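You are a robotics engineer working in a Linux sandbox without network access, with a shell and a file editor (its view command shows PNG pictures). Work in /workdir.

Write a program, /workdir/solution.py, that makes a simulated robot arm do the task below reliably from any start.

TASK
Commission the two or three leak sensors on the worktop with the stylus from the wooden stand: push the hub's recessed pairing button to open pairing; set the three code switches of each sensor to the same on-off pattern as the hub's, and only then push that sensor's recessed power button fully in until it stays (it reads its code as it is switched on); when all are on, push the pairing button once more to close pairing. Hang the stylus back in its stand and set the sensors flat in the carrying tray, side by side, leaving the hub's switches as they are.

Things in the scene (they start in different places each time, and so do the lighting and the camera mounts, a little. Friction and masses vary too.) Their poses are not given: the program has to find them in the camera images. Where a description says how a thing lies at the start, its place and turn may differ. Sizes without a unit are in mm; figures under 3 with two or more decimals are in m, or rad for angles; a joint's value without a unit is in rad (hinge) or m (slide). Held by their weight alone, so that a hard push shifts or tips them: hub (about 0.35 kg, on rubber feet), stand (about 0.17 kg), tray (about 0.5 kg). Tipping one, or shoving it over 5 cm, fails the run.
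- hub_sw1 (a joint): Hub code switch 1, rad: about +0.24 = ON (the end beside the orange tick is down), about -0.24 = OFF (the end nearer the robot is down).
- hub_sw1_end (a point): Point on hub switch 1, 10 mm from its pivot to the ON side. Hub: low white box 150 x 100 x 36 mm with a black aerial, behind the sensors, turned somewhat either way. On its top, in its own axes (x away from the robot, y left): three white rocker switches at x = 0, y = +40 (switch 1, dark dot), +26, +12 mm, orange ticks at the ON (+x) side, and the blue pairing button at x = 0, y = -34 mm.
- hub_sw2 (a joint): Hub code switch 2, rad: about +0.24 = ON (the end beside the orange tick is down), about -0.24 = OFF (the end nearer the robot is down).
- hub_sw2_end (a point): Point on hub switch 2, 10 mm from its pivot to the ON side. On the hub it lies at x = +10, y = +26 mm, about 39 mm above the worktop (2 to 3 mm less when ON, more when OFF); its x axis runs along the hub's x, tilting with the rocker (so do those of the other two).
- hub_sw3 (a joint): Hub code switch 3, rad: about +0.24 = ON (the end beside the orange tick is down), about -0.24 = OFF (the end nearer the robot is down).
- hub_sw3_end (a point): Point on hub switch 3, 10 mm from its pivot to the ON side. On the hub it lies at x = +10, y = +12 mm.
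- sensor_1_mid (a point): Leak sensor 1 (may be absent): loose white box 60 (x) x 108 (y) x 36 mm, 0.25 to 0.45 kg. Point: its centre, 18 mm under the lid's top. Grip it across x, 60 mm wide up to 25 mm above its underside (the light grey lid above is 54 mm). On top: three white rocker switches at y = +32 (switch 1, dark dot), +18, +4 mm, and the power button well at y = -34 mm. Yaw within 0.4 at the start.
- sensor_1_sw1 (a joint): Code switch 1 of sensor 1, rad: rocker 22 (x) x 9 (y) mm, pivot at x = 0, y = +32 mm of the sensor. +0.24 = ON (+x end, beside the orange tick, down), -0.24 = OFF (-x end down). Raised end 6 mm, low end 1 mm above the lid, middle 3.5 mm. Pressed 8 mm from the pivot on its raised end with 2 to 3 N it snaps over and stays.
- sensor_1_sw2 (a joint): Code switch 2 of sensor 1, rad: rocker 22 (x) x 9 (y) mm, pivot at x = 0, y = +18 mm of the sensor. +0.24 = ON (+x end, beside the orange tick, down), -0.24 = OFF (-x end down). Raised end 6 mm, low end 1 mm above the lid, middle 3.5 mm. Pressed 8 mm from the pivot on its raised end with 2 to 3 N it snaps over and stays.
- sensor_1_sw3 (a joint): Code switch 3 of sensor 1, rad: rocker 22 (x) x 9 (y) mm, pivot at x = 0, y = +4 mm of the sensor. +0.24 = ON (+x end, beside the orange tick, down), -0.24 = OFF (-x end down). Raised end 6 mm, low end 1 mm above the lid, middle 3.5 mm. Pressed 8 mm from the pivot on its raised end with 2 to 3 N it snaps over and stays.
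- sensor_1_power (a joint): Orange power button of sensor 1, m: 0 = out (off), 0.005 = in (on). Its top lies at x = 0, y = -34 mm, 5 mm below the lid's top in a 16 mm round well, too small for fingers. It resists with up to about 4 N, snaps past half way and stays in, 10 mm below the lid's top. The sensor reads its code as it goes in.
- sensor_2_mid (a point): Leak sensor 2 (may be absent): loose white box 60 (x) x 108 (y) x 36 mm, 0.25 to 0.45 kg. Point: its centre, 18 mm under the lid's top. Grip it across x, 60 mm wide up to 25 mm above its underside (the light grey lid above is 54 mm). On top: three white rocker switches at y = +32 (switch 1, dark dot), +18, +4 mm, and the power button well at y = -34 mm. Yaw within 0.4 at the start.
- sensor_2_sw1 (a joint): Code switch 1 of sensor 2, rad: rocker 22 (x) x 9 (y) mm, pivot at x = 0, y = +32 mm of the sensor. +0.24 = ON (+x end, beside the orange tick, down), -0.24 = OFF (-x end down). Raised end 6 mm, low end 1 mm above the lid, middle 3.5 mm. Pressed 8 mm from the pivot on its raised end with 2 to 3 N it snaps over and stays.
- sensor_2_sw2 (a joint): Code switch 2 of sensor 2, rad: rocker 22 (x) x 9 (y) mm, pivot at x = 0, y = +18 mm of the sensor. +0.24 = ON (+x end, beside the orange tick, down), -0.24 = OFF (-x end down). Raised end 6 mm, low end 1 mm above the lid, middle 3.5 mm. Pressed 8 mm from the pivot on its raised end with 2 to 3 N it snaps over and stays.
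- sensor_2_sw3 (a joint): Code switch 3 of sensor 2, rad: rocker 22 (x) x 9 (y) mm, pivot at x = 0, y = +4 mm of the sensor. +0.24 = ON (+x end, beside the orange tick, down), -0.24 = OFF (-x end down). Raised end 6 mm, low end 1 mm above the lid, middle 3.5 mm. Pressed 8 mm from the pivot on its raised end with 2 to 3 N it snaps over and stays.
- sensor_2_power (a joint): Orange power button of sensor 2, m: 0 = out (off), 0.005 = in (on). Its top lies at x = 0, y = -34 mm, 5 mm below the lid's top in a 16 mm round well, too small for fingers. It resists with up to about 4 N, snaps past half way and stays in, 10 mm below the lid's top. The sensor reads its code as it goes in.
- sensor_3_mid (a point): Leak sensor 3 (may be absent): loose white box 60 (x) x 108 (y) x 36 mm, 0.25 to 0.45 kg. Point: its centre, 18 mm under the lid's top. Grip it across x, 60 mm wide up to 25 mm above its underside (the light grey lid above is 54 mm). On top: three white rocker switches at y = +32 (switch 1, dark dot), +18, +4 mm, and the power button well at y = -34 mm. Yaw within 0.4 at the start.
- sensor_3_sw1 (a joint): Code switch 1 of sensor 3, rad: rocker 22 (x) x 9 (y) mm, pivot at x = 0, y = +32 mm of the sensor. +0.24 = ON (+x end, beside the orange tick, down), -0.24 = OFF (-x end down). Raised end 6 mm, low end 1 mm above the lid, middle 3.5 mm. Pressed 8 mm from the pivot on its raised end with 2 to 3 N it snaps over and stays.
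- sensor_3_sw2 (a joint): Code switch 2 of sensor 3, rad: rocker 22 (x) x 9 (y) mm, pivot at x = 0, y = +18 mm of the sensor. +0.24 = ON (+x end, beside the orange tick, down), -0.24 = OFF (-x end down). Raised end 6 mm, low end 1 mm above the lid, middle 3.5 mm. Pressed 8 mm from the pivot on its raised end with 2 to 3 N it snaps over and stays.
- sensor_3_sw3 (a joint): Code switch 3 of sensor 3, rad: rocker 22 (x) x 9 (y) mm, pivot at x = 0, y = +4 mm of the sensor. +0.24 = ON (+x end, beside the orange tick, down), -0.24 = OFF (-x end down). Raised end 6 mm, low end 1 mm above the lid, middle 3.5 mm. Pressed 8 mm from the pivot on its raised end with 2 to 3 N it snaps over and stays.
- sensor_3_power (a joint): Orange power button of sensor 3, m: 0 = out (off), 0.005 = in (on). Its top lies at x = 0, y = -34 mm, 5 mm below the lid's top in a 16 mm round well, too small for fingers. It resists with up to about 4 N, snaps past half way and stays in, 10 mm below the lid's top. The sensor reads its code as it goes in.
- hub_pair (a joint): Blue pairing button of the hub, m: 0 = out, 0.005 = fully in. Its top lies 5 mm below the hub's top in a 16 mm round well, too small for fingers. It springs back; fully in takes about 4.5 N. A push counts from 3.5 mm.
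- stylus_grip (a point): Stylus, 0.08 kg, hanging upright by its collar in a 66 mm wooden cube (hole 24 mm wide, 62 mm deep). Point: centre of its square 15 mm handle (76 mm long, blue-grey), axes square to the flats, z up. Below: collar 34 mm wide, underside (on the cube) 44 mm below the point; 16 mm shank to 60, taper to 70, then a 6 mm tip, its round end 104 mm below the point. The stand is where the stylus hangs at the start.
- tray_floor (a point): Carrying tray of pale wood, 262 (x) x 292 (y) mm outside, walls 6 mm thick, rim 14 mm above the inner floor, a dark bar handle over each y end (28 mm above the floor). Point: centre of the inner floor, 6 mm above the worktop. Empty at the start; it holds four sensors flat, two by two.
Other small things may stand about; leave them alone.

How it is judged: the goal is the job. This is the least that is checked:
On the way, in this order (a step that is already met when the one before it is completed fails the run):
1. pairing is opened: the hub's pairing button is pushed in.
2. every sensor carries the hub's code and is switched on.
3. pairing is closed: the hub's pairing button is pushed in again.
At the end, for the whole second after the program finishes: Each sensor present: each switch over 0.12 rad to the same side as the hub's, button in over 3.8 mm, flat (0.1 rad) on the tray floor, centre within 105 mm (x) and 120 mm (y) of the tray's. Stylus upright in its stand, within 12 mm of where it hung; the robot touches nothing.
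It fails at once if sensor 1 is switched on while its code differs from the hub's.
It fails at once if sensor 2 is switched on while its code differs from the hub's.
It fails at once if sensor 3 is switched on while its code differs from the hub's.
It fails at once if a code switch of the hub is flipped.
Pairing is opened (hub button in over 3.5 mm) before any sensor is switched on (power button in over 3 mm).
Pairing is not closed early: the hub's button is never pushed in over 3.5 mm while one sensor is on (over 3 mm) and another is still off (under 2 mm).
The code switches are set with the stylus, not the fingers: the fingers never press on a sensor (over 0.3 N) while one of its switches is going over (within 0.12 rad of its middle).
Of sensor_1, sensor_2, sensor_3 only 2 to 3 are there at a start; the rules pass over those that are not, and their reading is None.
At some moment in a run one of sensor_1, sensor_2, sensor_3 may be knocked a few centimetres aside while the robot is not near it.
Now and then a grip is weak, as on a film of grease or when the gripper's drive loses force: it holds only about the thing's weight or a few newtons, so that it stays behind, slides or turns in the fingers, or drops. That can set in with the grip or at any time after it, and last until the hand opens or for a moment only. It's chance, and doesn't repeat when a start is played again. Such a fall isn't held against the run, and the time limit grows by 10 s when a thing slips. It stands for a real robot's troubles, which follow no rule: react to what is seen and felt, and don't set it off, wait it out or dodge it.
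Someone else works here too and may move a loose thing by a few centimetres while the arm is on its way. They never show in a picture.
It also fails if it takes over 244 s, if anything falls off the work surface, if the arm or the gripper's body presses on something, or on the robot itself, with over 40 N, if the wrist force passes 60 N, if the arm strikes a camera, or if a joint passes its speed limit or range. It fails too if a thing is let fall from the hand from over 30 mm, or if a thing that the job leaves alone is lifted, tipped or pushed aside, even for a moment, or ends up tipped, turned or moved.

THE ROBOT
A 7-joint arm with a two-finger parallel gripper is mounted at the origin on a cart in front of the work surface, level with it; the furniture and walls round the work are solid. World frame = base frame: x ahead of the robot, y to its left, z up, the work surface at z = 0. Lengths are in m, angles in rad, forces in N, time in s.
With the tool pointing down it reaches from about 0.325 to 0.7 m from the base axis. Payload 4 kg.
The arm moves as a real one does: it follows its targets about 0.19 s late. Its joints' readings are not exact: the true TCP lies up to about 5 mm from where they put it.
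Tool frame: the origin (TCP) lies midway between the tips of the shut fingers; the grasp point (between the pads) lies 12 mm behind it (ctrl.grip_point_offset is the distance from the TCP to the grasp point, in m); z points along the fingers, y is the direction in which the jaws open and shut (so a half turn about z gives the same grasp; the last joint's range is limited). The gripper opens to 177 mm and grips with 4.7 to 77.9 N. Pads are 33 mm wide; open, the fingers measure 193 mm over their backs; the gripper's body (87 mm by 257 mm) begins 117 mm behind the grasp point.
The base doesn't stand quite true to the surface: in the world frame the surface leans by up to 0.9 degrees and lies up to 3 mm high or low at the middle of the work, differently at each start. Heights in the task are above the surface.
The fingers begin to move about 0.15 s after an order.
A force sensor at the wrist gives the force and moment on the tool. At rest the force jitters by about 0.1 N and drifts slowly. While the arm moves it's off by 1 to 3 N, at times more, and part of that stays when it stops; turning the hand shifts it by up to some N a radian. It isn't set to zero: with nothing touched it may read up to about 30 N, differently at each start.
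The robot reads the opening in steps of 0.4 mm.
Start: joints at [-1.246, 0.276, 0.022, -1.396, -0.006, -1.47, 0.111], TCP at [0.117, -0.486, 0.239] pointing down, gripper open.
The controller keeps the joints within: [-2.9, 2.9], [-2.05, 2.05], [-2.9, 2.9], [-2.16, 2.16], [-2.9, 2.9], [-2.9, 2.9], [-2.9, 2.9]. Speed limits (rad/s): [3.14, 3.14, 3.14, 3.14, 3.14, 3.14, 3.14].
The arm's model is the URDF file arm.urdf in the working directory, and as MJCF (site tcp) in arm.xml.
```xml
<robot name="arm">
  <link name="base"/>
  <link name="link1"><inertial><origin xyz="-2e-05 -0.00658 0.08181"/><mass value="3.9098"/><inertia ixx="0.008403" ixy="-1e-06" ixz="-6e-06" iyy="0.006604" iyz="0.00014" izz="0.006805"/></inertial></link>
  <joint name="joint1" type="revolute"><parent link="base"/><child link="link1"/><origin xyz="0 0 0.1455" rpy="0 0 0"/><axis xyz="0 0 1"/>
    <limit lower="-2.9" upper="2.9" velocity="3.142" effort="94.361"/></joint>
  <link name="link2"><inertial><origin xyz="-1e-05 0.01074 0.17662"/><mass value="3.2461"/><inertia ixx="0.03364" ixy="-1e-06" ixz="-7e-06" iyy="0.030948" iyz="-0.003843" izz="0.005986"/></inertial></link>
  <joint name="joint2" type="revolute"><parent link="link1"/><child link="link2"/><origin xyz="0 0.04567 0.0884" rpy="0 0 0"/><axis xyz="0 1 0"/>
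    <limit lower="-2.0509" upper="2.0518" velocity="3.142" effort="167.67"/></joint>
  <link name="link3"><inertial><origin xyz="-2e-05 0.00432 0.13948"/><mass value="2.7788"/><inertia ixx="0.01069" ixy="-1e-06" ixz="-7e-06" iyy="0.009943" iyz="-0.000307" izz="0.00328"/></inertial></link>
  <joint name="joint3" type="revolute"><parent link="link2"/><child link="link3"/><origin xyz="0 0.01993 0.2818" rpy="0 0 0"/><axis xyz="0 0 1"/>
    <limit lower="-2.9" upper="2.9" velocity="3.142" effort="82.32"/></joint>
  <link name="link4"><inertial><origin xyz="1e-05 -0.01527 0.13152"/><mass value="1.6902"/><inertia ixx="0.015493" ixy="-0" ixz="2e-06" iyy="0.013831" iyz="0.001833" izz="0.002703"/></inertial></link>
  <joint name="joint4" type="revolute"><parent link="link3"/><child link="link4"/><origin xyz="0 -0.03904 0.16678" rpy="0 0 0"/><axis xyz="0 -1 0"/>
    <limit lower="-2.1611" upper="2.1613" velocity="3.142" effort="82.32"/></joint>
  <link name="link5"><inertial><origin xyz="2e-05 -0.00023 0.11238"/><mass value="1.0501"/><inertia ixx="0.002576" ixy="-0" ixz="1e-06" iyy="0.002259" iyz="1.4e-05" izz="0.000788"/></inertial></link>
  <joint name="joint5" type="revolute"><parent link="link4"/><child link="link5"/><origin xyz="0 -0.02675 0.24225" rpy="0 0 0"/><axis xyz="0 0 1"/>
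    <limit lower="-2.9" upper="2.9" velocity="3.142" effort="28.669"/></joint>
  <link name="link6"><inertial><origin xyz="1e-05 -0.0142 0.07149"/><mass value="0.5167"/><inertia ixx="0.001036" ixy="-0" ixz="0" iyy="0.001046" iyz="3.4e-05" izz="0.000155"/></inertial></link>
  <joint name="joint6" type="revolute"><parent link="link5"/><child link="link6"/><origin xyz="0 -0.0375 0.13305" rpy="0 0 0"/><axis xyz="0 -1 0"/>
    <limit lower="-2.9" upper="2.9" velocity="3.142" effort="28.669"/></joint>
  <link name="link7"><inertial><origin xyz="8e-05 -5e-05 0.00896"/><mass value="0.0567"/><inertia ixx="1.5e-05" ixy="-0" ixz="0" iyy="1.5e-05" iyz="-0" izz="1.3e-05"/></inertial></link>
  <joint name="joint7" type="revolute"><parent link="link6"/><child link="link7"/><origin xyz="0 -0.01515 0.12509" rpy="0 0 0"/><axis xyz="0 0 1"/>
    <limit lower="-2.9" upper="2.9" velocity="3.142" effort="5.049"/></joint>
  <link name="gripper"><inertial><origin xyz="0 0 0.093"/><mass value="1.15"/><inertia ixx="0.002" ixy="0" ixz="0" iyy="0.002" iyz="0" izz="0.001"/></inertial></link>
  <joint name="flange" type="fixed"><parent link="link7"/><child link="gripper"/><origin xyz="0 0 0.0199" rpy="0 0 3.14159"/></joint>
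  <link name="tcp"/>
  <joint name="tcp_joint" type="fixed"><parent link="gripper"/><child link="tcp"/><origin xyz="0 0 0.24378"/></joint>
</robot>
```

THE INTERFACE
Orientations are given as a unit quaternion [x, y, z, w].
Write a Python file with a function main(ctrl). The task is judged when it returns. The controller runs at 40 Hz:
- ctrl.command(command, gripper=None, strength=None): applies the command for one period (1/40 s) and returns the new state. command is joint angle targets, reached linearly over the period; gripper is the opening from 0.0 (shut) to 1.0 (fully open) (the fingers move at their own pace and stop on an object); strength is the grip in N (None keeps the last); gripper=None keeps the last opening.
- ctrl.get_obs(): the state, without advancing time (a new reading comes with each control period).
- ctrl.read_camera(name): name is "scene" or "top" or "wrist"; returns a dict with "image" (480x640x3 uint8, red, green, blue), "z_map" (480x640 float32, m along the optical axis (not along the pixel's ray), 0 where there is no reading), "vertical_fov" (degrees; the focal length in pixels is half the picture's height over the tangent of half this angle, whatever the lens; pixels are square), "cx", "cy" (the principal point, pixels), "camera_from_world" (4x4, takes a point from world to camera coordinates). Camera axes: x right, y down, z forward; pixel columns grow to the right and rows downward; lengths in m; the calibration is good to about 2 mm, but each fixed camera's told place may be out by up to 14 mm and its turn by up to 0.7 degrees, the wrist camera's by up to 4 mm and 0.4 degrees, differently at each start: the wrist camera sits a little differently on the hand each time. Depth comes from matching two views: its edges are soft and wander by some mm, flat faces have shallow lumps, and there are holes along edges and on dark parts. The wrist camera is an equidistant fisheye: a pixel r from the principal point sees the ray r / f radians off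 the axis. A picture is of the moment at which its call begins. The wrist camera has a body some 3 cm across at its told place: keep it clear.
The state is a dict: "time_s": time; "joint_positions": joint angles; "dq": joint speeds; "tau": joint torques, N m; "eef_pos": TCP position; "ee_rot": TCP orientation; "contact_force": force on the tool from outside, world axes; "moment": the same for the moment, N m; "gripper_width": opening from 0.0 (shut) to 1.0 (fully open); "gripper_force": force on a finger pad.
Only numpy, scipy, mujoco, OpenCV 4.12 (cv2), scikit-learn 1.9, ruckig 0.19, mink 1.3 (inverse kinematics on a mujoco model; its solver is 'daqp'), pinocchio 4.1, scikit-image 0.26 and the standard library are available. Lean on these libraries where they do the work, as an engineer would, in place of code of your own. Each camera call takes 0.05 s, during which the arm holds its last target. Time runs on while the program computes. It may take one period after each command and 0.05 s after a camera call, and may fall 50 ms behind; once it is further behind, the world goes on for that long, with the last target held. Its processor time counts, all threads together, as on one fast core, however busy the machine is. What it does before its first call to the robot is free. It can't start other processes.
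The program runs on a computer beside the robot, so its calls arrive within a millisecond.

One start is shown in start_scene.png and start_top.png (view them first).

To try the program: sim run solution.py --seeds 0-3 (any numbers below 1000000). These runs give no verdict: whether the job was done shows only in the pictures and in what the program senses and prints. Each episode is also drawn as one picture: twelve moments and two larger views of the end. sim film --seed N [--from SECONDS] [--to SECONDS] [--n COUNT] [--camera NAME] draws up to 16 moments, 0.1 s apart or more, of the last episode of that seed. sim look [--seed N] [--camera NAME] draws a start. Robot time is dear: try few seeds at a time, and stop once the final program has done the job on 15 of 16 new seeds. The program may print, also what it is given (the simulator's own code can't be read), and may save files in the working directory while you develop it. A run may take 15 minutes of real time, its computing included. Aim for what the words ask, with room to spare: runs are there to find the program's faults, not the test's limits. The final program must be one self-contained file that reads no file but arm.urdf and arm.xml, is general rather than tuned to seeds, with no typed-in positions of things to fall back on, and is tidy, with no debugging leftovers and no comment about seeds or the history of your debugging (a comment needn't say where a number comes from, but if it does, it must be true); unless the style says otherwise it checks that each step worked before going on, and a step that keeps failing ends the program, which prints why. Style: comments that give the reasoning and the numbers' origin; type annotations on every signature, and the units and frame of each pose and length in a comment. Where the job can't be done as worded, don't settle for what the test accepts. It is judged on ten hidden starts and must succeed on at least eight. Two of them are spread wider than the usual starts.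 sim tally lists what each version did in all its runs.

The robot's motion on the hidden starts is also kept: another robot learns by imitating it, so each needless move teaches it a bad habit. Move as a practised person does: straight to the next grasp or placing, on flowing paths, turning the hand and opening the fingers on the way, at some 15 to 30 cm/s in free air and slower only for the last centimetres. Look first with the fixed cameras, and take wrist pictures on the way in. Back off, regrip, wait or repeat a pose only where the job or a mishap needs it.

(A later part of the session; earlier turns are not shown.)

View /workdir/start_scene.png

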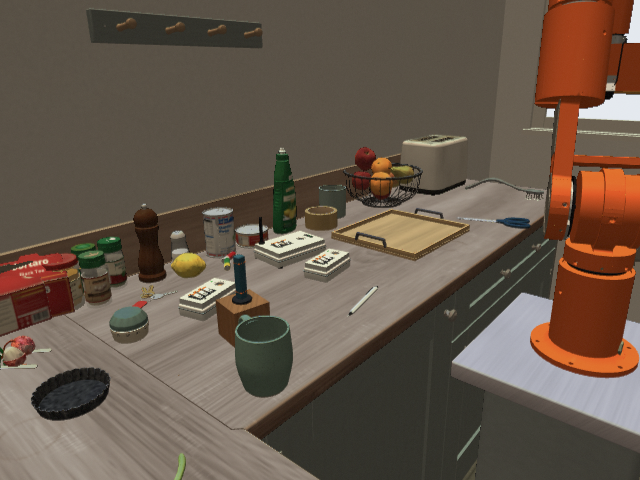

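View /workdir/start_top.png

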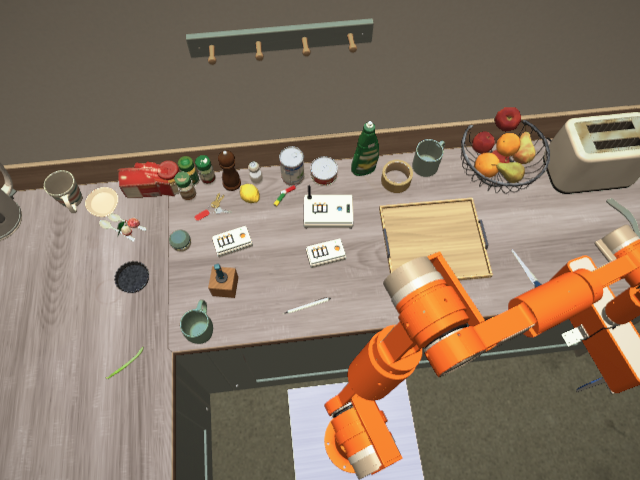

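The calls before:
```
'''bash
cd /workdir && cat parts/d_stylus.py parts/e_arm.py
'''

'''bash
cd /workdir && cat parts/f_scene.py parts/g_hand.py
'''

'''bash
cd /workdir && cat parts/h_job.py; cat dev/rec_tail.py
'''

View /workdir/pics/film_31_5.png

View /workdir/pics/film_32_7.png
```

```text
# ---------------------------------------------------------------------------------------------------
# Finding the stylus: in the hand, in its stand, or fallen
# ---------------------------------------------------------------------------------------------------
@dataclass
class Hold:
    """How the stylus sits in the hand."""

    tip: Array  # m, tool frame: centre of the tip's round end
    lean: float  # rad from the tool's z axis towards its x axis; a hand leaning so much holds it upright

    def outline(self) -> Array:
        """Points (m, tool frame) on the end of the tip, round the collar and on the end of the handle."""
        axis = np.array([np.sin(self.lean), 0.0, np.cos(self.lean)])
        side = np.array([0.0, 1.0, 0.0])
        collar = self.tip - axis * (COLLAR_TO_TIP - TIP_RADIUS)
        rim = [collar + COLLAR_RADIUS * way for way in (side, -side, np.cross(side, axis), np.cross(axis, side))]
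        return np.array([self.tip + axis * TIP_RADIUS, *rim, collar - axis * HANDLE_LENGTH])


def find_hold(view: View) -> Hold | None:
    """The stylus between the pads, from the depth of the handle's front face and of the collar on it."""
    points, colour = view.patch(view.tool, (-0.05, -4.5 * MM, -0.1), (0.08, 4.5 * MM, 0.075))
    profile = points[:, ::2]  # The jaws leave it free only in the tool's xz plane.
    handle = face = profile[is_teal(colour)]
    for band in (6 * MM, 3 * MM, 1.5 * MM, 1.5 * MM):
        if len(face) < 60:
            return None
        line = cv2.fitLine(face[::1 + len(face) // 200] / MM, cv2.DIST_L1, 0, 0.01, 0.001).ravel()
        along, origin = line[:2] * np.sign(line[:2].sum()), line[2:] * MM
        front = np.array([along[1], -along[0]])
        face = handle[np.abs((handle - origin) @ front) < band]
        if len(face):  # A box's bluish panel may lie in line with the handle, but further off than it is long.
            face = face[face @ along < np.percentile(face @ along, 5) + HANDLE_LENGTH + 10 * MM]
    if len(face) < 60:
        return None
    run, ahead = (profile - origin) @ along, (profile - origin) @ front
    lower_end = np.percentile((face - origin) @ along, 98)
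    collar = (ahead > 2.5 * MM) & (ahead < 11 * MM) & (np.abs(run - lower_end) < 10 * MM)
    if collar.sum() < 10:
        return None
    collar_top = np.percentile(run[collar], 35)  # Below the median, as the collar's rim shows too.
    x, z = origin + along * (collar_top + COLLAR_TO_TIP - TIP_RADIUS) - front * HANDLE_WIDTH / 2
    return Hold(np.array([x, 0.0, z]), float(np.arctan2(*along)))


def stylus_hangs(view: View, stand: Thing) -> bool:
    """Whether the handle stands upright over the stand's hole."""
    _, colour = view.patch(stand.frame, (-0.016, -0.016, 0.04), (0.016, 0.016, 0.085))
    return bool(is_teal(colour).sum() > 60)


def find_hanging_stylus(view: View, stand: Thing) -> Array | None:
    """Centre of the collar's top (m, world), from the handle's top face; it has 4 mm of play in the hole."""
    cell, half = 0.5 * MM, np.array([36, 36])
    top = shifted(stand.frame, 0, 0, COLLAR_THICKNESS + HANDLE_LENGTH)
    colour, height = view.flatten(top, half, cell)
    face = is_teal(colour) & (np.abs(height) < 4 * MM)
    if face.sum() * cell ** 2 < 0.5 * HANDLE_WIDTH ** 2:
        return None
    return out_of(top, np.r_[(np.argwhere(face).mean(axis=0) - half) * cell, -HANDLE_LENGTH])


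def find_fallen_stylus(view: View) -> Array | None:
    """Frame of a lying stylus: origin in the collar's top face, x towards the tip, y level."""
    cloud, colour = view.cloud(np.eye(4)), view.image.astype(np.float32)
    teal = is_teal(colour) & (cloud[..., 2] > -0.01) & (cloud[..., 2] < 0.11)
    # Closing bridges the two orange rings round the handle.
    _, labels, stats, _ = cv2.connectedComponentsWithStats(
        cv2.morphologyEx(np.uint8(teal), cv2.MORPH_CLOSE, np.ones((5, 5), np.uint8)))
    for label in np.flatnonzero(stats[1:, cv2.CC_STAT_AREA] > 250) + 1:
        points = cloud[(labels == label) & teal]
        middle = np.median(points, axis=0)
        along = np.linalg.svd(points - middle, full_matrices=False)[2][0]
        side = np.cross(UP, along) / np.linalg.norm(along[:2])
        frame = make_frame(np.column_stack([along, side, np.cross(along, side)]), middle)
        low, high = np.percentile(into(frame, points), (2, 98), axis=0)
        if abs(high[0] - low[0] - HANDLE_LENGTH) > 18 * MM or not 8 * MM < high[1] - low[1] < 26 * MM:
            continue
        frame = shifted(frame, *((low + high)[:2] / 2), high[2] - 0.6 * HANDLE_WIDTH)
        # The collar is at the end where something dark stands proud of the handle.
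        near, shade = view.patch(frame, (-0.052, -0.012, 0.009), (0.052, 0.012, 0.021))
        proud = near[(shade.max(axis=1) < 120) & (np.abs(near[:, 0]) > 0.03), 0]
        if len(proud) >= 10:
            frame = frame @ make_frame(turned(0.0 if np.median(proud) > 0 else np.pi), np.zeros(3))
            return shifted(frame, np.median(np.abs(proud)) - COLLAR_THICKNESS / 2, 0, 0)
    return None


# ---------------------------------------------------------------------------------------------------
# Moving the arm
# ---------------------------------------------------------------------------------------------------
PERIOD = 1 / 40
LAG = 0.19  # s by which the arm follows its targets
FREE_SPEED = 0.27  # m/s
ACCELERATION, JERK = 0.8, 7.0  # m/s^2 and m/s^3: gentle enough to leave the force reading usable
GRIP, HARDEST_GRIP = 55.0, 77.9  # N; the first is over ten times the heaviest load
POSE_SCALE = np.array([1, 1, 1, 0.2, 0.35, 0.35])  # m of stroke that a unit of each pose entry counts as
DOWN = np.diag([1.0, -1.0, -1.0])
ARM_MODEL = mujoco.MjModel.from_xml_path(str(Path(__file__).with_name("arm.xml")))


def tool_frame(pose: Array) -> Array:
    """The tool's frame at a hand pose."""
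    return make_frame(Rotation.from_euler("ZYX", pose[3:]).as_matrix() @ DOWN, pose[:3])


def hand_pose(frame: Array) -> Array:
    """The hand pose of a tool frame. Its heading is the one nearest to straight outwards, where the last
    joint is in the middle of its range, so that going linearly between two poses never winds it up."""
    heading, lean, roll = Rotation.from_matrix(frame[:3, :3] @ DOWN).as_euler("ZYX")
    outwards = np.arctan2(frame[1, 3], frame[0, 3])
    return np.r_[frame[:3, 3], outwards + (heading - outwards + np.pi) % (2 * np.pi) - np.pi, lean, roll]


def pose_with(point: Array, place: Array, heading: float, lean: float) -> Array:
    """Hand pose that puts `point` (m, tool frame) at `place` (m, world); angles in rad."""
    rotation = tool_frame(np.array([0, 0, 0, heading, lean, 0]))[:3, :3]
    return hand_pose(make_frame(rotation, place - rotation @ point))


def distance(pose: Array, other: Array) -> float:
    """How far apart (m of stroke) two hand poses are."""
    return float(np.linalg.norm((pose - other) * POSE_SCALE))


def raised(pose: Array, height: float) -> Array:
    """The hand pose `height` (m) straight above `pose`."""
    return pose + np.r_[UP * height, 0, 0, 0]


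class Stroke:
    """A smooth displacement of the hand that ends at rest. Strokes that overlap in time add up, which is
    how corners are rounded and how an aim is corrected without stopping."""

    def __init__(self, shift: Array, speed: float, bow: Array | None = None, entry_speed: float = 0.0) -> None:
        """`shift` is a change of hand pose; `bow` (m, world) bends the path at its middle; speeds in m/s."""
        self.shift = shift
        self.bow = np.zeros(6) if bow is None else np.r_[bow, 0, 0, 0]
        self.length = max(float(np.hypot(np.linalg.norm(shift * POSE_SCALE), 3 * np.linalg.norm(self.bow))), 1e-5)
        self.start = 0.0  # s on the arm's clock
        wish = ruckig.InputParameter(1)
        wish.target_position, wish.max_velocity, wish.current_velocity = [self.length], [speed], [entry_speed]
        wish.max_acceleration, wish.max_jerk = [ACCELERATION], [JERK]
        self.profile = ruckig.Trajectory(1)
        ruckig.Ruckig(1).calculate(wish, self.profile)
        self.duration: float = self.profile.duration

    def done(self, age: float) -> Array:
        """Change of hand pose made after `age` (s)."""
        share = self.profile.at_time(min(max(age, 0.0), self.duration))[0][0] / self.length
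        return share * self.shift + 4 * share * (1 - share) * self.bow

    def ages(self, count: int) -> tuple[Array, Array]:
        """`count` moments (s) through the stroke, and the change of hand pose at each."""
        ages = np.linspace(0, self.duration, count)
        return ages, np.array([self.done(age) for age in ages])


class Kinematics:
    """Joint angles for hand poses, with the elbow kept in the arm's upright plane."""

    def __init__(self, joints: Array) -> None:
        self.configuration = mink.Configuration(ARM_MODEL, np.array(joints))
        self.reach = mink.FrameTask("tcp", "site", position_cost=1.0, orientation_cost=0.3, lm_damping=1.0)
        self.elbow = mink.PostureTask(ARM_MODEL, cost=np.array([0, 0, 1e-2, 0, 0, 0, 0]), gain=0.02)
        self.elbow.set_target(np.zeros(7))
        self.limits = [mink.ConfigurationLimit(ARM_MODEL, min_distance_from_limits=0.04)]

    def solve(self, pose: Array, rounds: int) -> Array:
        """Joint angles (rad) after `rounds` steps from the last solution towards `pose`."""
        self.reach.set_target(mink.SE3.from_matrix(tool_frame(pose)))
        for _ in range(rounds):
            rates = mink.solve_ik(self.configuration, [self.reach, self.elbow], 1.0, "daqp", 1e-8, limits=self.limits)
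            self.configuration.integrate_inplace(rates, 1.0)
        return self.configuration.q


class Arm:
    """Plays strokes at the control rate, works the gripper and takes pictures."""

    def __init__(self, ctrl: Any) -> None:
        self.ctrl = ctrl
        self.state: dict[str, Any] = ctrl.get_obs()
        self.joints = np.array(self.state["joint_positions"])  # last targets
        self.kinematics = Kinematics(self.joints)
        self.base = hand_pose(self.tool)  # hand pose on top of which the strokes are added
        self.strokes: list[Stroke] = []
        self.clock = 0.0
        self.opening, self.strength = FULL_OPENING, GRIP  # m and N, as ordered
        self.forces: deque[Array] = deque([self.state["contact_force"]], maxlen=16)
        self.watch: Callable[[], None] = lambda: None  # called after every period; may raise a Mishap
        shot = ctrl.read_camera("wrist")
        told = np.linalg.inv(shot["camera_from_world"])
        self.told_mount = np.linalg.inv(self.tool) @ told  # camera in the tool frame
        self.mount = make_frame(np.eye(3), mount_error(View(shot, told, self.tool))) @ self.told_mount

    @property
    def tool(self) -> Array:
        """The tool's frame, as the joints read now."""
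        return make_frame(Rotation.from_quat(self.state["ee_rot"]).as_matrix(), self.state["eef_pos"])

    @property
    def width(self) -> float:
        """Gap between the pads (m)."""
        return self.state["gripper_width"] * FULL_OPENING

    @property
    def goal(self) -> Array:
        """Hand pose at which the strokes under way will end."""
        return self.base + sum(stroke.shift for stroke in self.strokes)

    @property
    def time_left(self) -> float:
        """Time (s) until the targets stop moving; the arm itself arrives `LAG` later."""
        return max((stroke.start + stroke.duration - self.clock for stroke in self.strokes), default=0.0)

    def target(self, clock: float) -> Array:
        """Hand pose ordered at `clock` (s)."""
        return self.base + sum(stroke.done(clock - stroke.start) for stroke in self.strokes)

    def add(self, stroke: Stroke, delay: float = 0.0) -> None:
        """Begin `stroke` after `delay` (s)."""
        stroke.start = self.clock + max(delay, 0.0)
        self.strokes.append(stroke)

    def go(self, pose: Array, speed: float, delay: float = 0.0) -> None:
        """Make `pose` the goal, by a stroke at `speed` (m/s) that begins after `delay` (s)."""
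        self.add(Stroke(pose - self.goal, speed), delay)

    def brake(self) -> None:
        """Drop what is left of every stroke, and slow down smoothly to rest."""
        here = self.target(self.clock)
        velocity = (self.target(self.clock + PERIOD) - here) / PERIOD
        speed = float(np.linalg.norm(velocity * POSE_SCALE))
        self.base, self.strokes = here, []
        if speed > 0.02:
            self.add(Stroke(velocity * 0.55 * (speed / ACCELERATION + ACCELERATION / JERK), speed, None, speed))

    def stop_on_contact(self) -> None:
        """Stop at the height reached: the targets run ahead of the arm, and would go on pressing."""
        self.base, self.strokes = self.target(self.clock), []
        self.base[2] = max(self.base[2], self.state["eef_pos"][2])

    def tick(self, lead: float = 0.0) -> None:
        """Run one control period, with the target taken `lead` (s) ahead."""
        self.clock += PERIOD
        step = self.kinematics.solve(self.target(self.clock + lead), 2) - self.joints
        self.joints = self.joints + step / max(1.0, np.abs(step).max() / (2.5 * PERIOD))  # 80 % of the limit
        self.state = self.ctrl.command(self.joints, self.opening / FULL_OPENING, self.strength)
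        self.forces.append(self.state["contact_force"])
        for stroke in [stroke for stroke in self.strokes if stroke.start + stroke.duration <= self.clock]:
            self.strokes.remove(stroke)
            self.base = self.base + stroke.shift
        self.watch()

    def follow(self, time_left: float = 0.0, until: Callable[[], bool] | None = None) -> bool:
        """Run until the strokes have only `time_left` (s) to go, or `until` holds; returns whether it did.
        A negative `time_left` waits that much longer, for the arm to catch up with its targets."""
        for _ in range(int(np.ceil((self.time_left - time_left) / PERIOD))):
            if until is not None and until():
                return True
            self.tick()
        return until is not None and until()

    def feeler(self) -> Callable[[], Array]:
        """Zero the force sensor now; the function returned gives the force (N, world) that has come since."""
        zero = np.median(self.forces, axis=0)
        return lambda: np.median(list(self.forces)[-3:], axis=0) - zero  # The median drops single spikes.

    def can_reach(self, pose: Array) -> bool:
        """Whether the arm gets to `pose` with its elbow still bent and its last joint well inside its range."""
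        trial, start = Kinematics(self.joints), self.target(self.clock)
        for share in np.linspace(0.2, 1, 5):
            trial.solve(start + share * (pose - start), 1)
        joints = trial.solve(pose, 4)
        missed = np.linalg.norm(trial.reach.compute_error(trial.configuration))
        return bool(missed < 2 * MM and joints[3] < -0.3 and abs(joints[6]) < 2.8)

    def look(self) -> View:
        """A wrist picture."""
        shot = self._shoot("wrist")
        tool = np.linalg.inv(self.told_mount @ shot["camera_from_world"])
        return View(shot, tool @ self.mount, tool)

    def look_from_top(self) -> View:
        """A picture from the top camera."""
        return level_top_view(self._shoot("top"))

    def _shoot(self, camera: str) -> dict[str, Any]:
        """A camera call holds the target for two periods; leading it by one hides most of that in the lag."""
        if self.strokes:
            self.tick(lead=PERIOD)
            self.clock += 2 * PERIOD
        return self.ctrl.read_camera(camera)
```

```text
# ---------------------------------------------------------------------------------------------------
# What is known of the worktop, and how much room it leaves the hand
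# ---------------------------------------------------------------------------------------------------
# Points (m, tool frame) on the gripper's body, from the task's sizes, on the camera and round the wrist.
BODY = np.vstack([lattice((-0.0435, -0.1285, -0.1285), (0.0435, 0.1285, -0.1285), 0.022),
                  lattice((0.0435, -0.1285, -0.2), (0.0435, 0.1285, -0.155), 0.026),
                  lattice((-0.0435, -0.1285, -0.2), (-0.0435, 0.1285, -0.155), 0.026),
                  lattice((0.05, 0.0, -0.205), (0.09, 0.035, -0.205), 0.022),
                  lattice((-0.06, 0.0, -0.42), (0.06, 0.0, -0.24), 0.06)])
FINGER_THICKNESS = 10 * MM  # 8 mm at the tip by the task's sizes, and a little more further up


def finger_points(opening: float, step: float) -> Array:
    """Points (m, tool frame), `step` (m) apart, on both fingers with the jaws `opening` (m) apart."""
    finger = lattice((-PAD_HALF_WIDTH, opening / 2, -0.11), (PAD_HALF_WIDTH, opening / 2 + FINGER_THICKNESS, 0.0), step)
    return np.vstack([finger, finger * (1, -1, 1)])


class Scene:
    """The job's things where they were last seen, and the clutter that the top camera showed at the start."""

    CELL = 5 * MM  # of the height map
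    CORNER = np.array([-0.1, -0.8])  # m, world: of the height map, which covers the arm's reach
    SHAPE = (220, 320)
    SPREAD = 15 * MM  # In the height map everything is this much wider ...
    HEADROOM = 10 * MM  # ... and this much is kept free above it.

    def __init__(self, top: View) -> None:
        self.things: list[Thing] = []
        self.sensors: list[Thing] = []
        self.errors: list[Array] = []  # m, world: each thing's first wrist sighting less its top sighting
        self.hub, self.stand, self.tray = (self._expect(top, kind) for kind in (HUB, STAND, TRAY))
        self.add_sensors(top)
        self.stylus_in_stand = True
        points = top.cloud(np.eye(4))
        # The arm is the only tall thing within its reach; depth smears some pixels beyond its outline.
        arm = (points[..., 2] > 0.19) & (np.hypot(points[..., 0], points[..., 1]) < 0.72)
        beside_arm = cv2.dilate(np.uint8(arm), np.ones((13, 13), np.uint8)) > 0
        # Lumps in the top camera's depth reach about 12 mm; nothing above 0.5 m is in the hand's way.
        points = points[~beside_arm & (points[..., 2] > 18 * MM) & (points[..., 2] < 0.5) & (points[..., 0] > 0.25)]
        for thing in self.things:
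            apart = np.abs(into(thing.frame, points)[:, :2]) - np.array(thing.kind.size) / 2
            points = points[apart.max(axis=1) > 0.02]
        self.clutter = KDTree(points[np.abs(points[:, 1]) < 0.8], balanced_tree=False)

    @property
    def offset(self) -> Array:
        """Shift (m) from the world as the top camera has it to the world as the wrist camera has it."""
        return np.median(self.errors, axis=0) if self.errors else np.zeros(3)

    def _discover(self, top: View, kind: Kind) -> Thing | None:
        """Look all over the arm's reach for a further thing of a kind."""
        taken = [thing.place for thing in self.things if kind is SENSOR]
        frame = find_from_top(top, kind, np.array([0.52, 0.0]), (0.25, 0.56), taken)
        if frame is None:
            return None
        self.things.append(Thing(kind, frame))
        return self.things[-1]

    def _expect(self, top: View, kind: Kind) -> Thing:
        """Find a thing that is always there."""
        thing = self._discover(top, kind)
        if thing is None:
            raise GiveUp(f"the top camera does not show the {kind.name}")
        return thing

    def add_sensors(self, top: View) -> None:
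        """Add the sensors in a top picture that are not known yet."""
        while len(self.sensors) < 3 and (sensor := self._discover(top, SENSOR)) is not None:
            self.sensors.append(sensor)

    def _taken(self, thing: Thing) -> list[Array]:
        """Places (m, world) of the boxes that `thing` could be mistaken for."""
        return [box.place for box in (self.hub, *self.sensors) if box is not thing and thing.kind is SENSOR]

    def glance(self, top: View, things: Iterable[Thing]) -> None:
        """Follow those of `things` that a top picture shows to have been moved."""
        offset = self.offset * (1, 1, 0)
        for thing in things:
            frame = find_from_top(top, thing.kind, thing.place - offset, 0.08, self._taken(thing))
            if frame is not None and np.linalg.norm((frame[:3, 3] + offset - thing.place)[:2]) > 12 * MM:
                DEBUG('glance', thing.kind.name, (frame[:3, 3] + offset - thing.place) / MM)
                thing.frame = make_frame(frame[:3, :3], np.r_[(frame[:3, 3] + offset)[:2], thing.place[2]])

    def see(self, view: View, thing: Thing, reach: float = 0.065, turn: float = 0.48) -> bool:
        """Update a thing, and the rockers of a box, from a wrist picture; returns whether it was found."""
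        # Worktop and arm together may be out by 12 mm in height, until the wrist camera has measured it.
        tolerance = (7 if thing.seen_close else 12) * MM
        if thing.kind is TRAY:
            frame = find_tray(view, thing.frame)
        else:
            frame = find_from_wrist(view, thing.kind, thing.frame, reach, turn, tolerance, self._taken(thing))
        if frame is None:
            return False
        if not thing.seen_close:
            self.errors.append(frame[:3, 3] - thing.place)
        thing.frame, thing.seen_close = frame, True
        if thing.kind in (HUB, SENSOR):
            # The hub's code never changes, so all its readings add up; of a sensor's, the latest count most.
            readings, memory = read_rockers(view, thing), 1.0 if thing.kind is HUB else 0.5
            thing.evidence = np.where(readings != 0, memory * thing.evidence + readings, thing.evidence)
        return True

    def see_loose(self, view: View, sensor: Thing, reach: float) -> bool:
        """Like `see`, for a sensor that may have come to rest tilted, or at any turn, within `reach` (m)."""
        level = make_frame(turned(sensor.yaw), np.r_[sensor.place[:2], BOX_HEIGHT + self.offset[2]])
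        points, colour = view.patch(level, (-reach, -reach, -0.018), (reach, reach, 0.06))
        points = points[is_white(colour)][::3]
        frame = tilt_to_lid(level, points[self.gaps(out_of(level, points), [sensor]) > 3 * MM])
        if frame is None:
            return False
        last = sensor.frame
        sensor.frame = frame if frame[2, 2] < np.cos(0.06) else make_frame(level[:3, :3], frame[:3, 3])
        if self.see(view, sensor, 0.045) or self.see(view, sensor, 0.045, np.pi):
            return True
        sensor.frame = last
        return False

    def _blocks(self, without: Iterable[Thing]) -> Iterator[tuple[Array, Array]]:
        """Frame and blocks of each thing but those `without`."""
        yield from ((thing.frame, thing.kind.blocks) for thing in self.things if thing not in without)
        if self.stylus_in_stand:
            yield self.stand.frame, HANGING_STYLUS

    def gaps(self, points: Array, without: Iterable[Thing]) -> Array:
        """Distance (m) from each of `points` (m, world) to the nearest thing; negative inside it."""
        # The clutter's place is known to about 6 mm.
        gaps = self.clutter.query(points - self.offset, distance_upper_bound=0.03)[0] - 6 * MM
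        for frame, blocks in self._blocks(without):
            local = into(frame, points)[:, None]
            gaps = np.minimum(gaps, np.maximum(blocks[:, 0] - local, local - blocks[:, 1]).max(axis=2).min(axis=1))
        return gaps

    def _cells(self, points: Array) -> tuple[Array, Array]:
        """Row and column of the height map under `points` (m, world)."""
        index = np.clip(((points[..., :2] - self.CORNER) / self.CELL).astype(int), 0, np.array(self.SHAPE) - 1)
        return index[..., 0], index[..., 1]

    def heights(self, without: Iterable[Thing]) -> Array:
        """Height map (m, world) of everything but `without`."""
        tops = [out_of(frame, lattice((*low[:2], high[2]), high, 0.012))
                for frame, blocks in self._blocks(without) for low, high in blocks]
        points = np.vstack([self.clutter.data + self.offset, *tops])
        heights = np.full(self.SHAPE, self.offset[2], np.float32)
        np.maximum.at(heights, self._cells(points), points[:, 2].astype(np.float32))
        width = 2 * round(self.SPREAD / self.CELL) + 1
        return cv2.dilate(heights, cv2.getStructuringElement(cv2.MORPH_ELLIPSE, (width, width)))

    def shortfall(self, heights: Array, poses: Array, shape: Array) -> Array:
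        """How much higher (m) each hand pose would have to be for `shape` (m, tool frame) to clear `heights`."""
        poses = np.atleast_2d(poses)
        rotations = Rotation.from_euler("ZYX", poses[:, 3:]).as_matrix() @ DOWN
        points = shape @ rotations.transpose(0, 2, 1) + poses[:, None, :3]
        return (heights[self._cells(points)] + self.HEADROOM - points[..., 2]).max(axis=1)


# ---------------------------------------------------------------------------------------------------
# Skills: going somewhere by sight, gripping, and going down by feel
# ---------------------------------------------------------------------------------------------------
# With its camera on the robot's right the hand hardly has to turn from its start, sees the rockers from
# the side, and leans towards the middle of the arm's reach. A heading in rad, world.
CAMERA_RIGHT = -np.pi / 2
LAST_LOOK = 0.2  # s before the targets of a journey come to rest
LOOKS = (2.4, 1.9, 1.4, 0.9, 0.5, LAST_LOOK)  # likewise, for all wrist pictures on the way in
CREEP = 0.014  # m/s; arm and contact yield about 4.5 N/mm, so the lag adds some 5 N to a force limit
SLIP = 3 * MM  # A load that seems to have moved by less is within the noise of its measurement.


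@dataclass
class Stance:
    """One way of having the hand at a place."""

    key: Any  # the choices it stands for
    pose: Array  # hand pose
    opening: float  # m between the jaws


class Hand:
    """The arm, with what it holds and what it has seen."""

    def __init__(self, ctrl: Any) -> None:
        self.arm = Arm(ctrl)
        self.arm.watch = self._watch
        self.scene = Scene(self.arm.look_from_top())
        self.gripped: float | None = None  # m: width of what is between the jaws
        self.hold: Hold | None = None  # the stylus in the hand ...
        self.trusted: Hold | None = None  # ... and how it was taken, while it is fit to press with
        self.carried: Thing | None = None  # the sensor in the hand ...
        self.load = np.eye(4)  # ... and its frame in the tool's
        self.dropped_at: Array | None = None  # m, world: the TCP when the jaws were found empty
        self.exit_height = 0.0  # m, world: the TCP rises to this before it moves sideways
        self.next_opening = FULL_OPENING  # m: the jaws go to this once the hand is under way

    def _watch(self) -> None:
        """Squeeze harder when the grip gives, and notice the jaws closing on nothing."""
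        if self.gripped is None:
            return
        if self.grip_is_weak():
            self.arm.strength = HARDEST_GRIP
        if self.arm.width < self.gripped - 8 * MM:  # A sensor held by its lid is only 6 mm narrower.
            self.dropped_at = np.array(self.arm.state["eef_pos"])
            self._forget_load()
            raise Mishap("it has slipped out of the fingers")

    def grip_is_weak(self) -> bool:
        """Whether the pads press with far less than was ordered."""
        return self.arm.state["gripper_force"] < 0.6 * self.arm.strength

    def _forget_load(self) -> None:
        """Note that the hand is empty."""
        self.gripped = self.hold = self.trusted = self.carried = None

    def look(self) -> View:
        """A wrist picture, in which whatever is in the hand is measured again."""
        view = self.arm.look()
        if self.hold is not None:
            if (now := find_hold(view)) is None:  # One poor picture is no reason for alarm.
                view = self.arm.look()
                now = find_hold(view)
            if now is not None and np.linalg.norm(now.tip - self.hold.tip) > SLIP:
                self.hold = now
            elif now is not None:
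                self.hold = Hold(0.8 * self.hold.tip + 0.2 * now.tip, self.hold.lean)
            if self.trusted is not None and (now is None or self.stylus_slip() > 8 * MM or self.grip_is_weak()):
                self.trusted = None
                raise Mishap("the stylus is slipping in the fingers")
        if self.carried is not None:
            now, corners = find_load(view, self.load), lattice(*SENSOR.blocks[0], 1.0)
            if now is not None and np.abs(out_of(now, corners) - out_of(self.load, corners)).max() > SLIP:
                self.load = now
            self.carried.frame = view.tool @ self.load
        return view

    def stylus_slip(self) -> float:
        """How far (m) the tip has moved in the hand since the stylus was taken."""
        return float(np.linalg.norm(self.hold.tip - self.trusted.tip))

    def _load_points(self) -> Array:
        """Points (m, tool frame) on the underside of what is in the hand."""
        if self.hold is not None:
            return self.hold.outline()
        if self.carried is not None:
            low, high = SENSOR.blocks[0]
            return out_of(self.load, lattice(low, (*high[:2], low[2]), 0.012))
        return np.zeros((0, 3))

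    def _shape(self) -> Array:
        """Points (m, tool frame) on the hand and its load, as they will be on the next journey."""
        opening = self.gripped or max(self.arm.opening, self.next_opening)
        return np.vstack([BODY, finger_points(opening, 0.025), self._load_points()])

    def choose(self, stances: Iterable[Stance], without: Iterable[Thing] = (), kept: Any = None) -> Stance:
        """The first of `stances` that is in reach with room to spare, or else the roomiest that fits at all.

        Room is 1 with 3 mm beside fingers and load and the full headroom under the body, and 0 with none.
        Half of it will do for the stance whose key is `kept`, so that noise does not change a choice.
        """
        without = [*without, self.carried]
        heights, load = self.scene.heights(without), self._load_points() if self.carried else np.zeros((0, 3))
        best, best_room = None, 0.0
        for stance in sorted(stances, key=lambda stance: stance.key != kept):
            near = out_of(tool_frame(stance.pose), np.vstack([finger_points(stance.opening, 0.012), load]))
            room = min(self.scene.gaps(near, without).min() / (3 * MM),
                       1 - self.scene.shortfall(heights, stance.pose, BODY)[0] / Scene.HEADROOM)
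            if room > best_room and (stance.key == kept or self.arm.can_reach(raised(stance.pose, 0.04))):
                if room >= (0.5 if stance.key == kept else 1):
                    return stance
                best, best_room = stance, room
        if best is None:
            raise Mishap("there is no room for the hand")
        return best

    def _routes(self, start: Array, goal: Array) -> Iterator[Stroke]:
        """Level strokes to choose from between two hand poses."""
        middle = (start[:3] + goal[:3]) / 2 * (1, 1, 0)
        radius = np.linalg.norm(middle)
        # A long path bends outwards, to keep its middle out of the arm's inner limit.
        bends = [max(min(np.linalg.norm(start[:2]), np.linalg.norm(goal[:2]), 0.48) - radius, 0.0)]
        if self.carried is not None:  # It may also pass in front of the hub, but not off the worktop.
            bends += [bend for bend in (-0.04, -0.08, -0.12) if radius + bend > 0.39]
        for bend in bends:
            yield Stroke((goal - start) * (1, 1, 0, 1, 1, 1), FREE_SPEED, middle / radius * bend)

    def travel(self, goal: Array) -> float:
        """Set off for the hand pose `goal` in one flowing arch over what lies between.

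        Up, across and down are three strokes, each begun as early as the height map allows.
        Returns the time (s) until the stroke across begins.
        """
        arm, scene, start = self.arm, self.scene, self.arm.goal
        heights = scene.heights([self.carried])
        shape = self._shape()
        rockers = out_of(scene.hub.frame, (0, HUB.panel_y, 0))[:2]
        routes = []
        for across in self._routes(start, goal):
            ages, path = across.ages(30)
            needed = start[2] + scene.shortfall(heights, start + path, shape)
            # A sensor that fell on the hub could flip its rockers, so missing them is worth a small detour.
            risky = np.linalg.norm((start + path)[:, :2] - rockers, axis=1).min() < 0.075
            routes.append((across.length + needed.max() + 0.15 * risky, across, ages, path, needed))
        _, across, ages, path, needed = min(routes, key=lambda route: route[0])
        from_start, to_goal = (np.linalg.norm((path - end) * POSE_SCALE, axis=1) for end in (path[0], path[-1]))
        if self.carried is not None:
            needed += np.minimum(np.minimum(from_start, to_goal) / 4, 10 * MM)  # room for it to slide a little
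        needed = np.maximum(needed, goal[2] + np.minimum(to_goal / 2, 8 * MM))  # The hand comes in from above.
        under_way = (from_start > 2 * MM) & (to_goal > 2 * MM)
        under_way[len(ages) // 2] = True
        # Rising a little more than needed leaves room to round both corners.
        crest = max(needed[under_way].max() + 5 * MM, self.exit_height + 10 * MM, start[2])
        up = Stroke(np.r_[UP * (crest - start[2]), 0, 0, 0], FREE_SPEED)
        up_ages, climb = up.ages(20)
        high_enough = np.interp(np.maximum(needed, self.exit_height) - start[2], climb[:, 2], up_ages)
        set_off = max((high_enough - ages)[under_way].max(), 0.0)
        # Time allowing, a long way down is spread out, which rounds the arch.
        speed = float(np.clip(3 * (crest - goal[2]) / across.duration, 0.12, FREE_SPEED))
        down = Stroke(np.r_[UP * (goal[2] - crest), 0, 0, 0], speed)
        down_ages, fall = down.ages(20)
        too_low = np.interp(crest - needed, -fall[:, 2], down_ages)
        arm.add(up)
        arm.add(across, set_off)
        arm.add(down, max((set_off + ages - too_low)[under_way].max(), 0.7 * up.duration))
        return set_off

    def journey(self, target: Thing | None, aim: Callable[[View | None], Array | None], slack: float = 4 * MM) -> None:
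        """Go to the hand pose that `aim` gives, correcting it by wrist pictures on the way.

        `aim` is handed the last picture, which must show `target`, and None before that; it may answer
        that picture with None. A last correction of more than `slack` (m) is checked by a further picture.
        Returns as the hand arrives, so that the next stroke follows without a stop.
        """
        arm = self.arm
        set_off = self.travel(aim(None))
        # A load is checked on leaving: from the top of a short rise, but before a long one turns sideways,
        # since a stylus that has slid would then still be in its hole.
        self._leave(set_off + (LAG if set_off < 0.3 else 0.0))
        look_now, unseen = self.gripped is not None, 0
        for _ in range(3 * len(LOOKS)):
            if not look_now:
                arm.follow(next((moment for moment in LOOKS if moment < arm.time_left - 0.1), LAST_LOOK))
            look_now, last = False, arm.time_left < LAST_LOOK + 0.1
            view = self.look()
            seen = self._survey(view, target, last)
            pose = aim(view if last else None) if seen or not last else None
            if pose is None:
                unseen += 1
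                if unseen == 2:
                    break
                arm.follow(-LAG)
                continue
            if self.gripped is None:
                arm.opening = self.next_opening
            error = distance(pose, arm.goal)
            DEBUG(f"    {target and target.kind.name} t={arm.state['time_s']:.1f} left={arm.time_left:.2f} {(pose - arm.goal) * POSE_SCALE / MM}") if error > 4 * MM else None
            if last and error < slack:
                arm.go(pose, 0.15)
                return
            # A large correction needs a new path, and so does a smaller one once the hand is low.
            if error > 0.07 or arm.time_left < 0.35 and np.linalg.norm((pose - arm.goal)[:2]) > 0.012:
                arm.brake()
                self.travel(pose)
            elif error > SLIP:
                arm.go(pose, 0.15)
        if target is not None and unseen:
            self.search(target)
        raise Mishap("what the hand was going to is not where it was")

    def _leave(self, duration: float) -> None:
        """Run the first `duration` (s) of a journey, after which the fingers are free to move."""
        self.arm.follow(self.arm.time_left - duration)
        self.exit_height = 0.0
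        if self.gripped is None:
            self.arm.opening = self.next_opening

    def _survey(self, view: View, target: Thing | None, last: bool) -> bool:
        """Update the things in a wrist picture; returns whether `target`, if there is one, is among them."""
        found = target is None or self.scene.see(view, target)
        for thing in self.scene.things:
            column, row = view.project(thing.frame, np.zeros((1, 3)))[0]
            in_view = 0 < column < 640 and 0 < row < 370  # The gripper's body fills the picture below that.
            # In the last picture there is time only for the neighbours, which the fingers might meet.
            near = thing.kind is not TRAY and np.linalg.norm(thing.place[:2] - self.arm.goal[:2]) < 0.14
            if thing not in (target, self.carried) and in_view and (near or not last):
                if not last:
                    self.arm.tick()  # One thing takes about one period to find.
                self.scene.see(view, thing)
        return found

    def look_down_on(self, place: Array) -> Iterator[View]:
        """Wrist pictures of `place` (m, world) from well above, each from another side, for as long as asked."""
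        if self.gripped is None:
            self.next_opening = 0.1  # The camera looks between the fingers.
        for x, y, z in ((0, 0.03, 0.11), (0.06, 0.1, 0.18), (-0.06, -0.04, 0.18), (-0.06, 0.12, 0.18)):
            above = place[:2] + (x, y)
            above *= np.clip(np.linalg.norm(above), 0.4, 0.64) / np.linalg.norm(above)  # well within reach
            pose = np.r_[above, z, CAMERA_RIGHT, self.hold.lean if self.hold else 0.0, 0]
            too_low = self.scene.shortfall(self.scene.heights([self.carried]), pose, self._shape())[0] + 0.02
            self._leave(self.travel(raised(pose, max(too_low, 0.0))) + LAG)
            self.arm.follow()
            yield self.look()

    def search(self, thing: Thing) -> None:
        """Find a thing again that has been moved or dropped."""
        for view in self.look_down_on(thing.place):
            self._survey(view, None, False)
            if self.scene.see(view, thing, 0.13, 0.8) or thing.kind is SENSOR and self.scene.see_loose(view, thing, 0.17):
                return
        raise GiveUp(f"the {thing.kind.name} cannot be found")

    def grip(self, width: float) -> None:
        """Shut the jaws on something `width` (m) wide. A grip that feels weak is taken again."""
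        arm, opening = self.arm, self.arm.opening
        for _ in range(2):
            arm.opening, arm.strength = 0.0, GRIP
            arm.follow(-1.0, until=lambda: arm.state["gripper_force"] > 2.0)
            arm.follow(-3 * PERIOD)
            stopped_at, force = arm.width, arm.state["gripper_force"]
            if abs(stopped_at - width) < 4 * MM and not self.grip_is_weak():
                self.gripped = stopped_at
                return
            self.let_go(opening)
        raise Mishap(f"the jaws stopped at {stopped_at / MM:.0f} mm with {force:.0f} N")

    def let_go(self, opening: float) -> None:
        """Open the jaws to `opening` (m), and return once the pads are off."""
        arm, clear = self.arm, min(self.arm.width + 4 * MM, opening - 2 * MM)
        self._forget_load()
        arm.opening = self.next_opening = opening
        arm.follow(-1.0, until=lambda: arm.width > clear)

    def lower(self, pose: Array, speed: float) -> None:
        """Go down to a hand pose at `speed` (m/s), unless something is felt to be in the way."""
        arm, felt = self.arm, self.arm.feeler()
        self.exit_height = arm.goal[2]
        arm.go(pose, speed)
        if arm.follow(-0.05, until=lambda: np.linalg.norm(felt()) > 7.0):  # twice the error of a moving sensor
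            arm.stop_on_contact()
            raise Mishap("the fingers met something on the way down")

    def touch_down(self, pose: Array, early: float, force: float) -> None:
        """Go down until an upward `force` (N) is felt about the hand pose `pose`, creeping from `early` (m) above."""
        arm, felt = self.arm, self.arm.feeler()

        def landed() -> bool:
            # Well above the expected height only a larger force counts, as the reading wanders in motion.
            return felt()[2] > force + (0 if arm.state["eef_pos"][2] < pose[2] + 2 * MM else 4)

        arm.go(raised(pose, min(early, arm.goal[2] - pose[2])), 0.1)
        arm.go(raised(pose, -8 * MM), CREEP, arm.time_left - 0.15)
        touched = arm.follow(-LAG, until=landed)
        arm.stop_on_contact()
        if not touched:
            raise Mishap("nothing firm was felt at the end of the way down")
```

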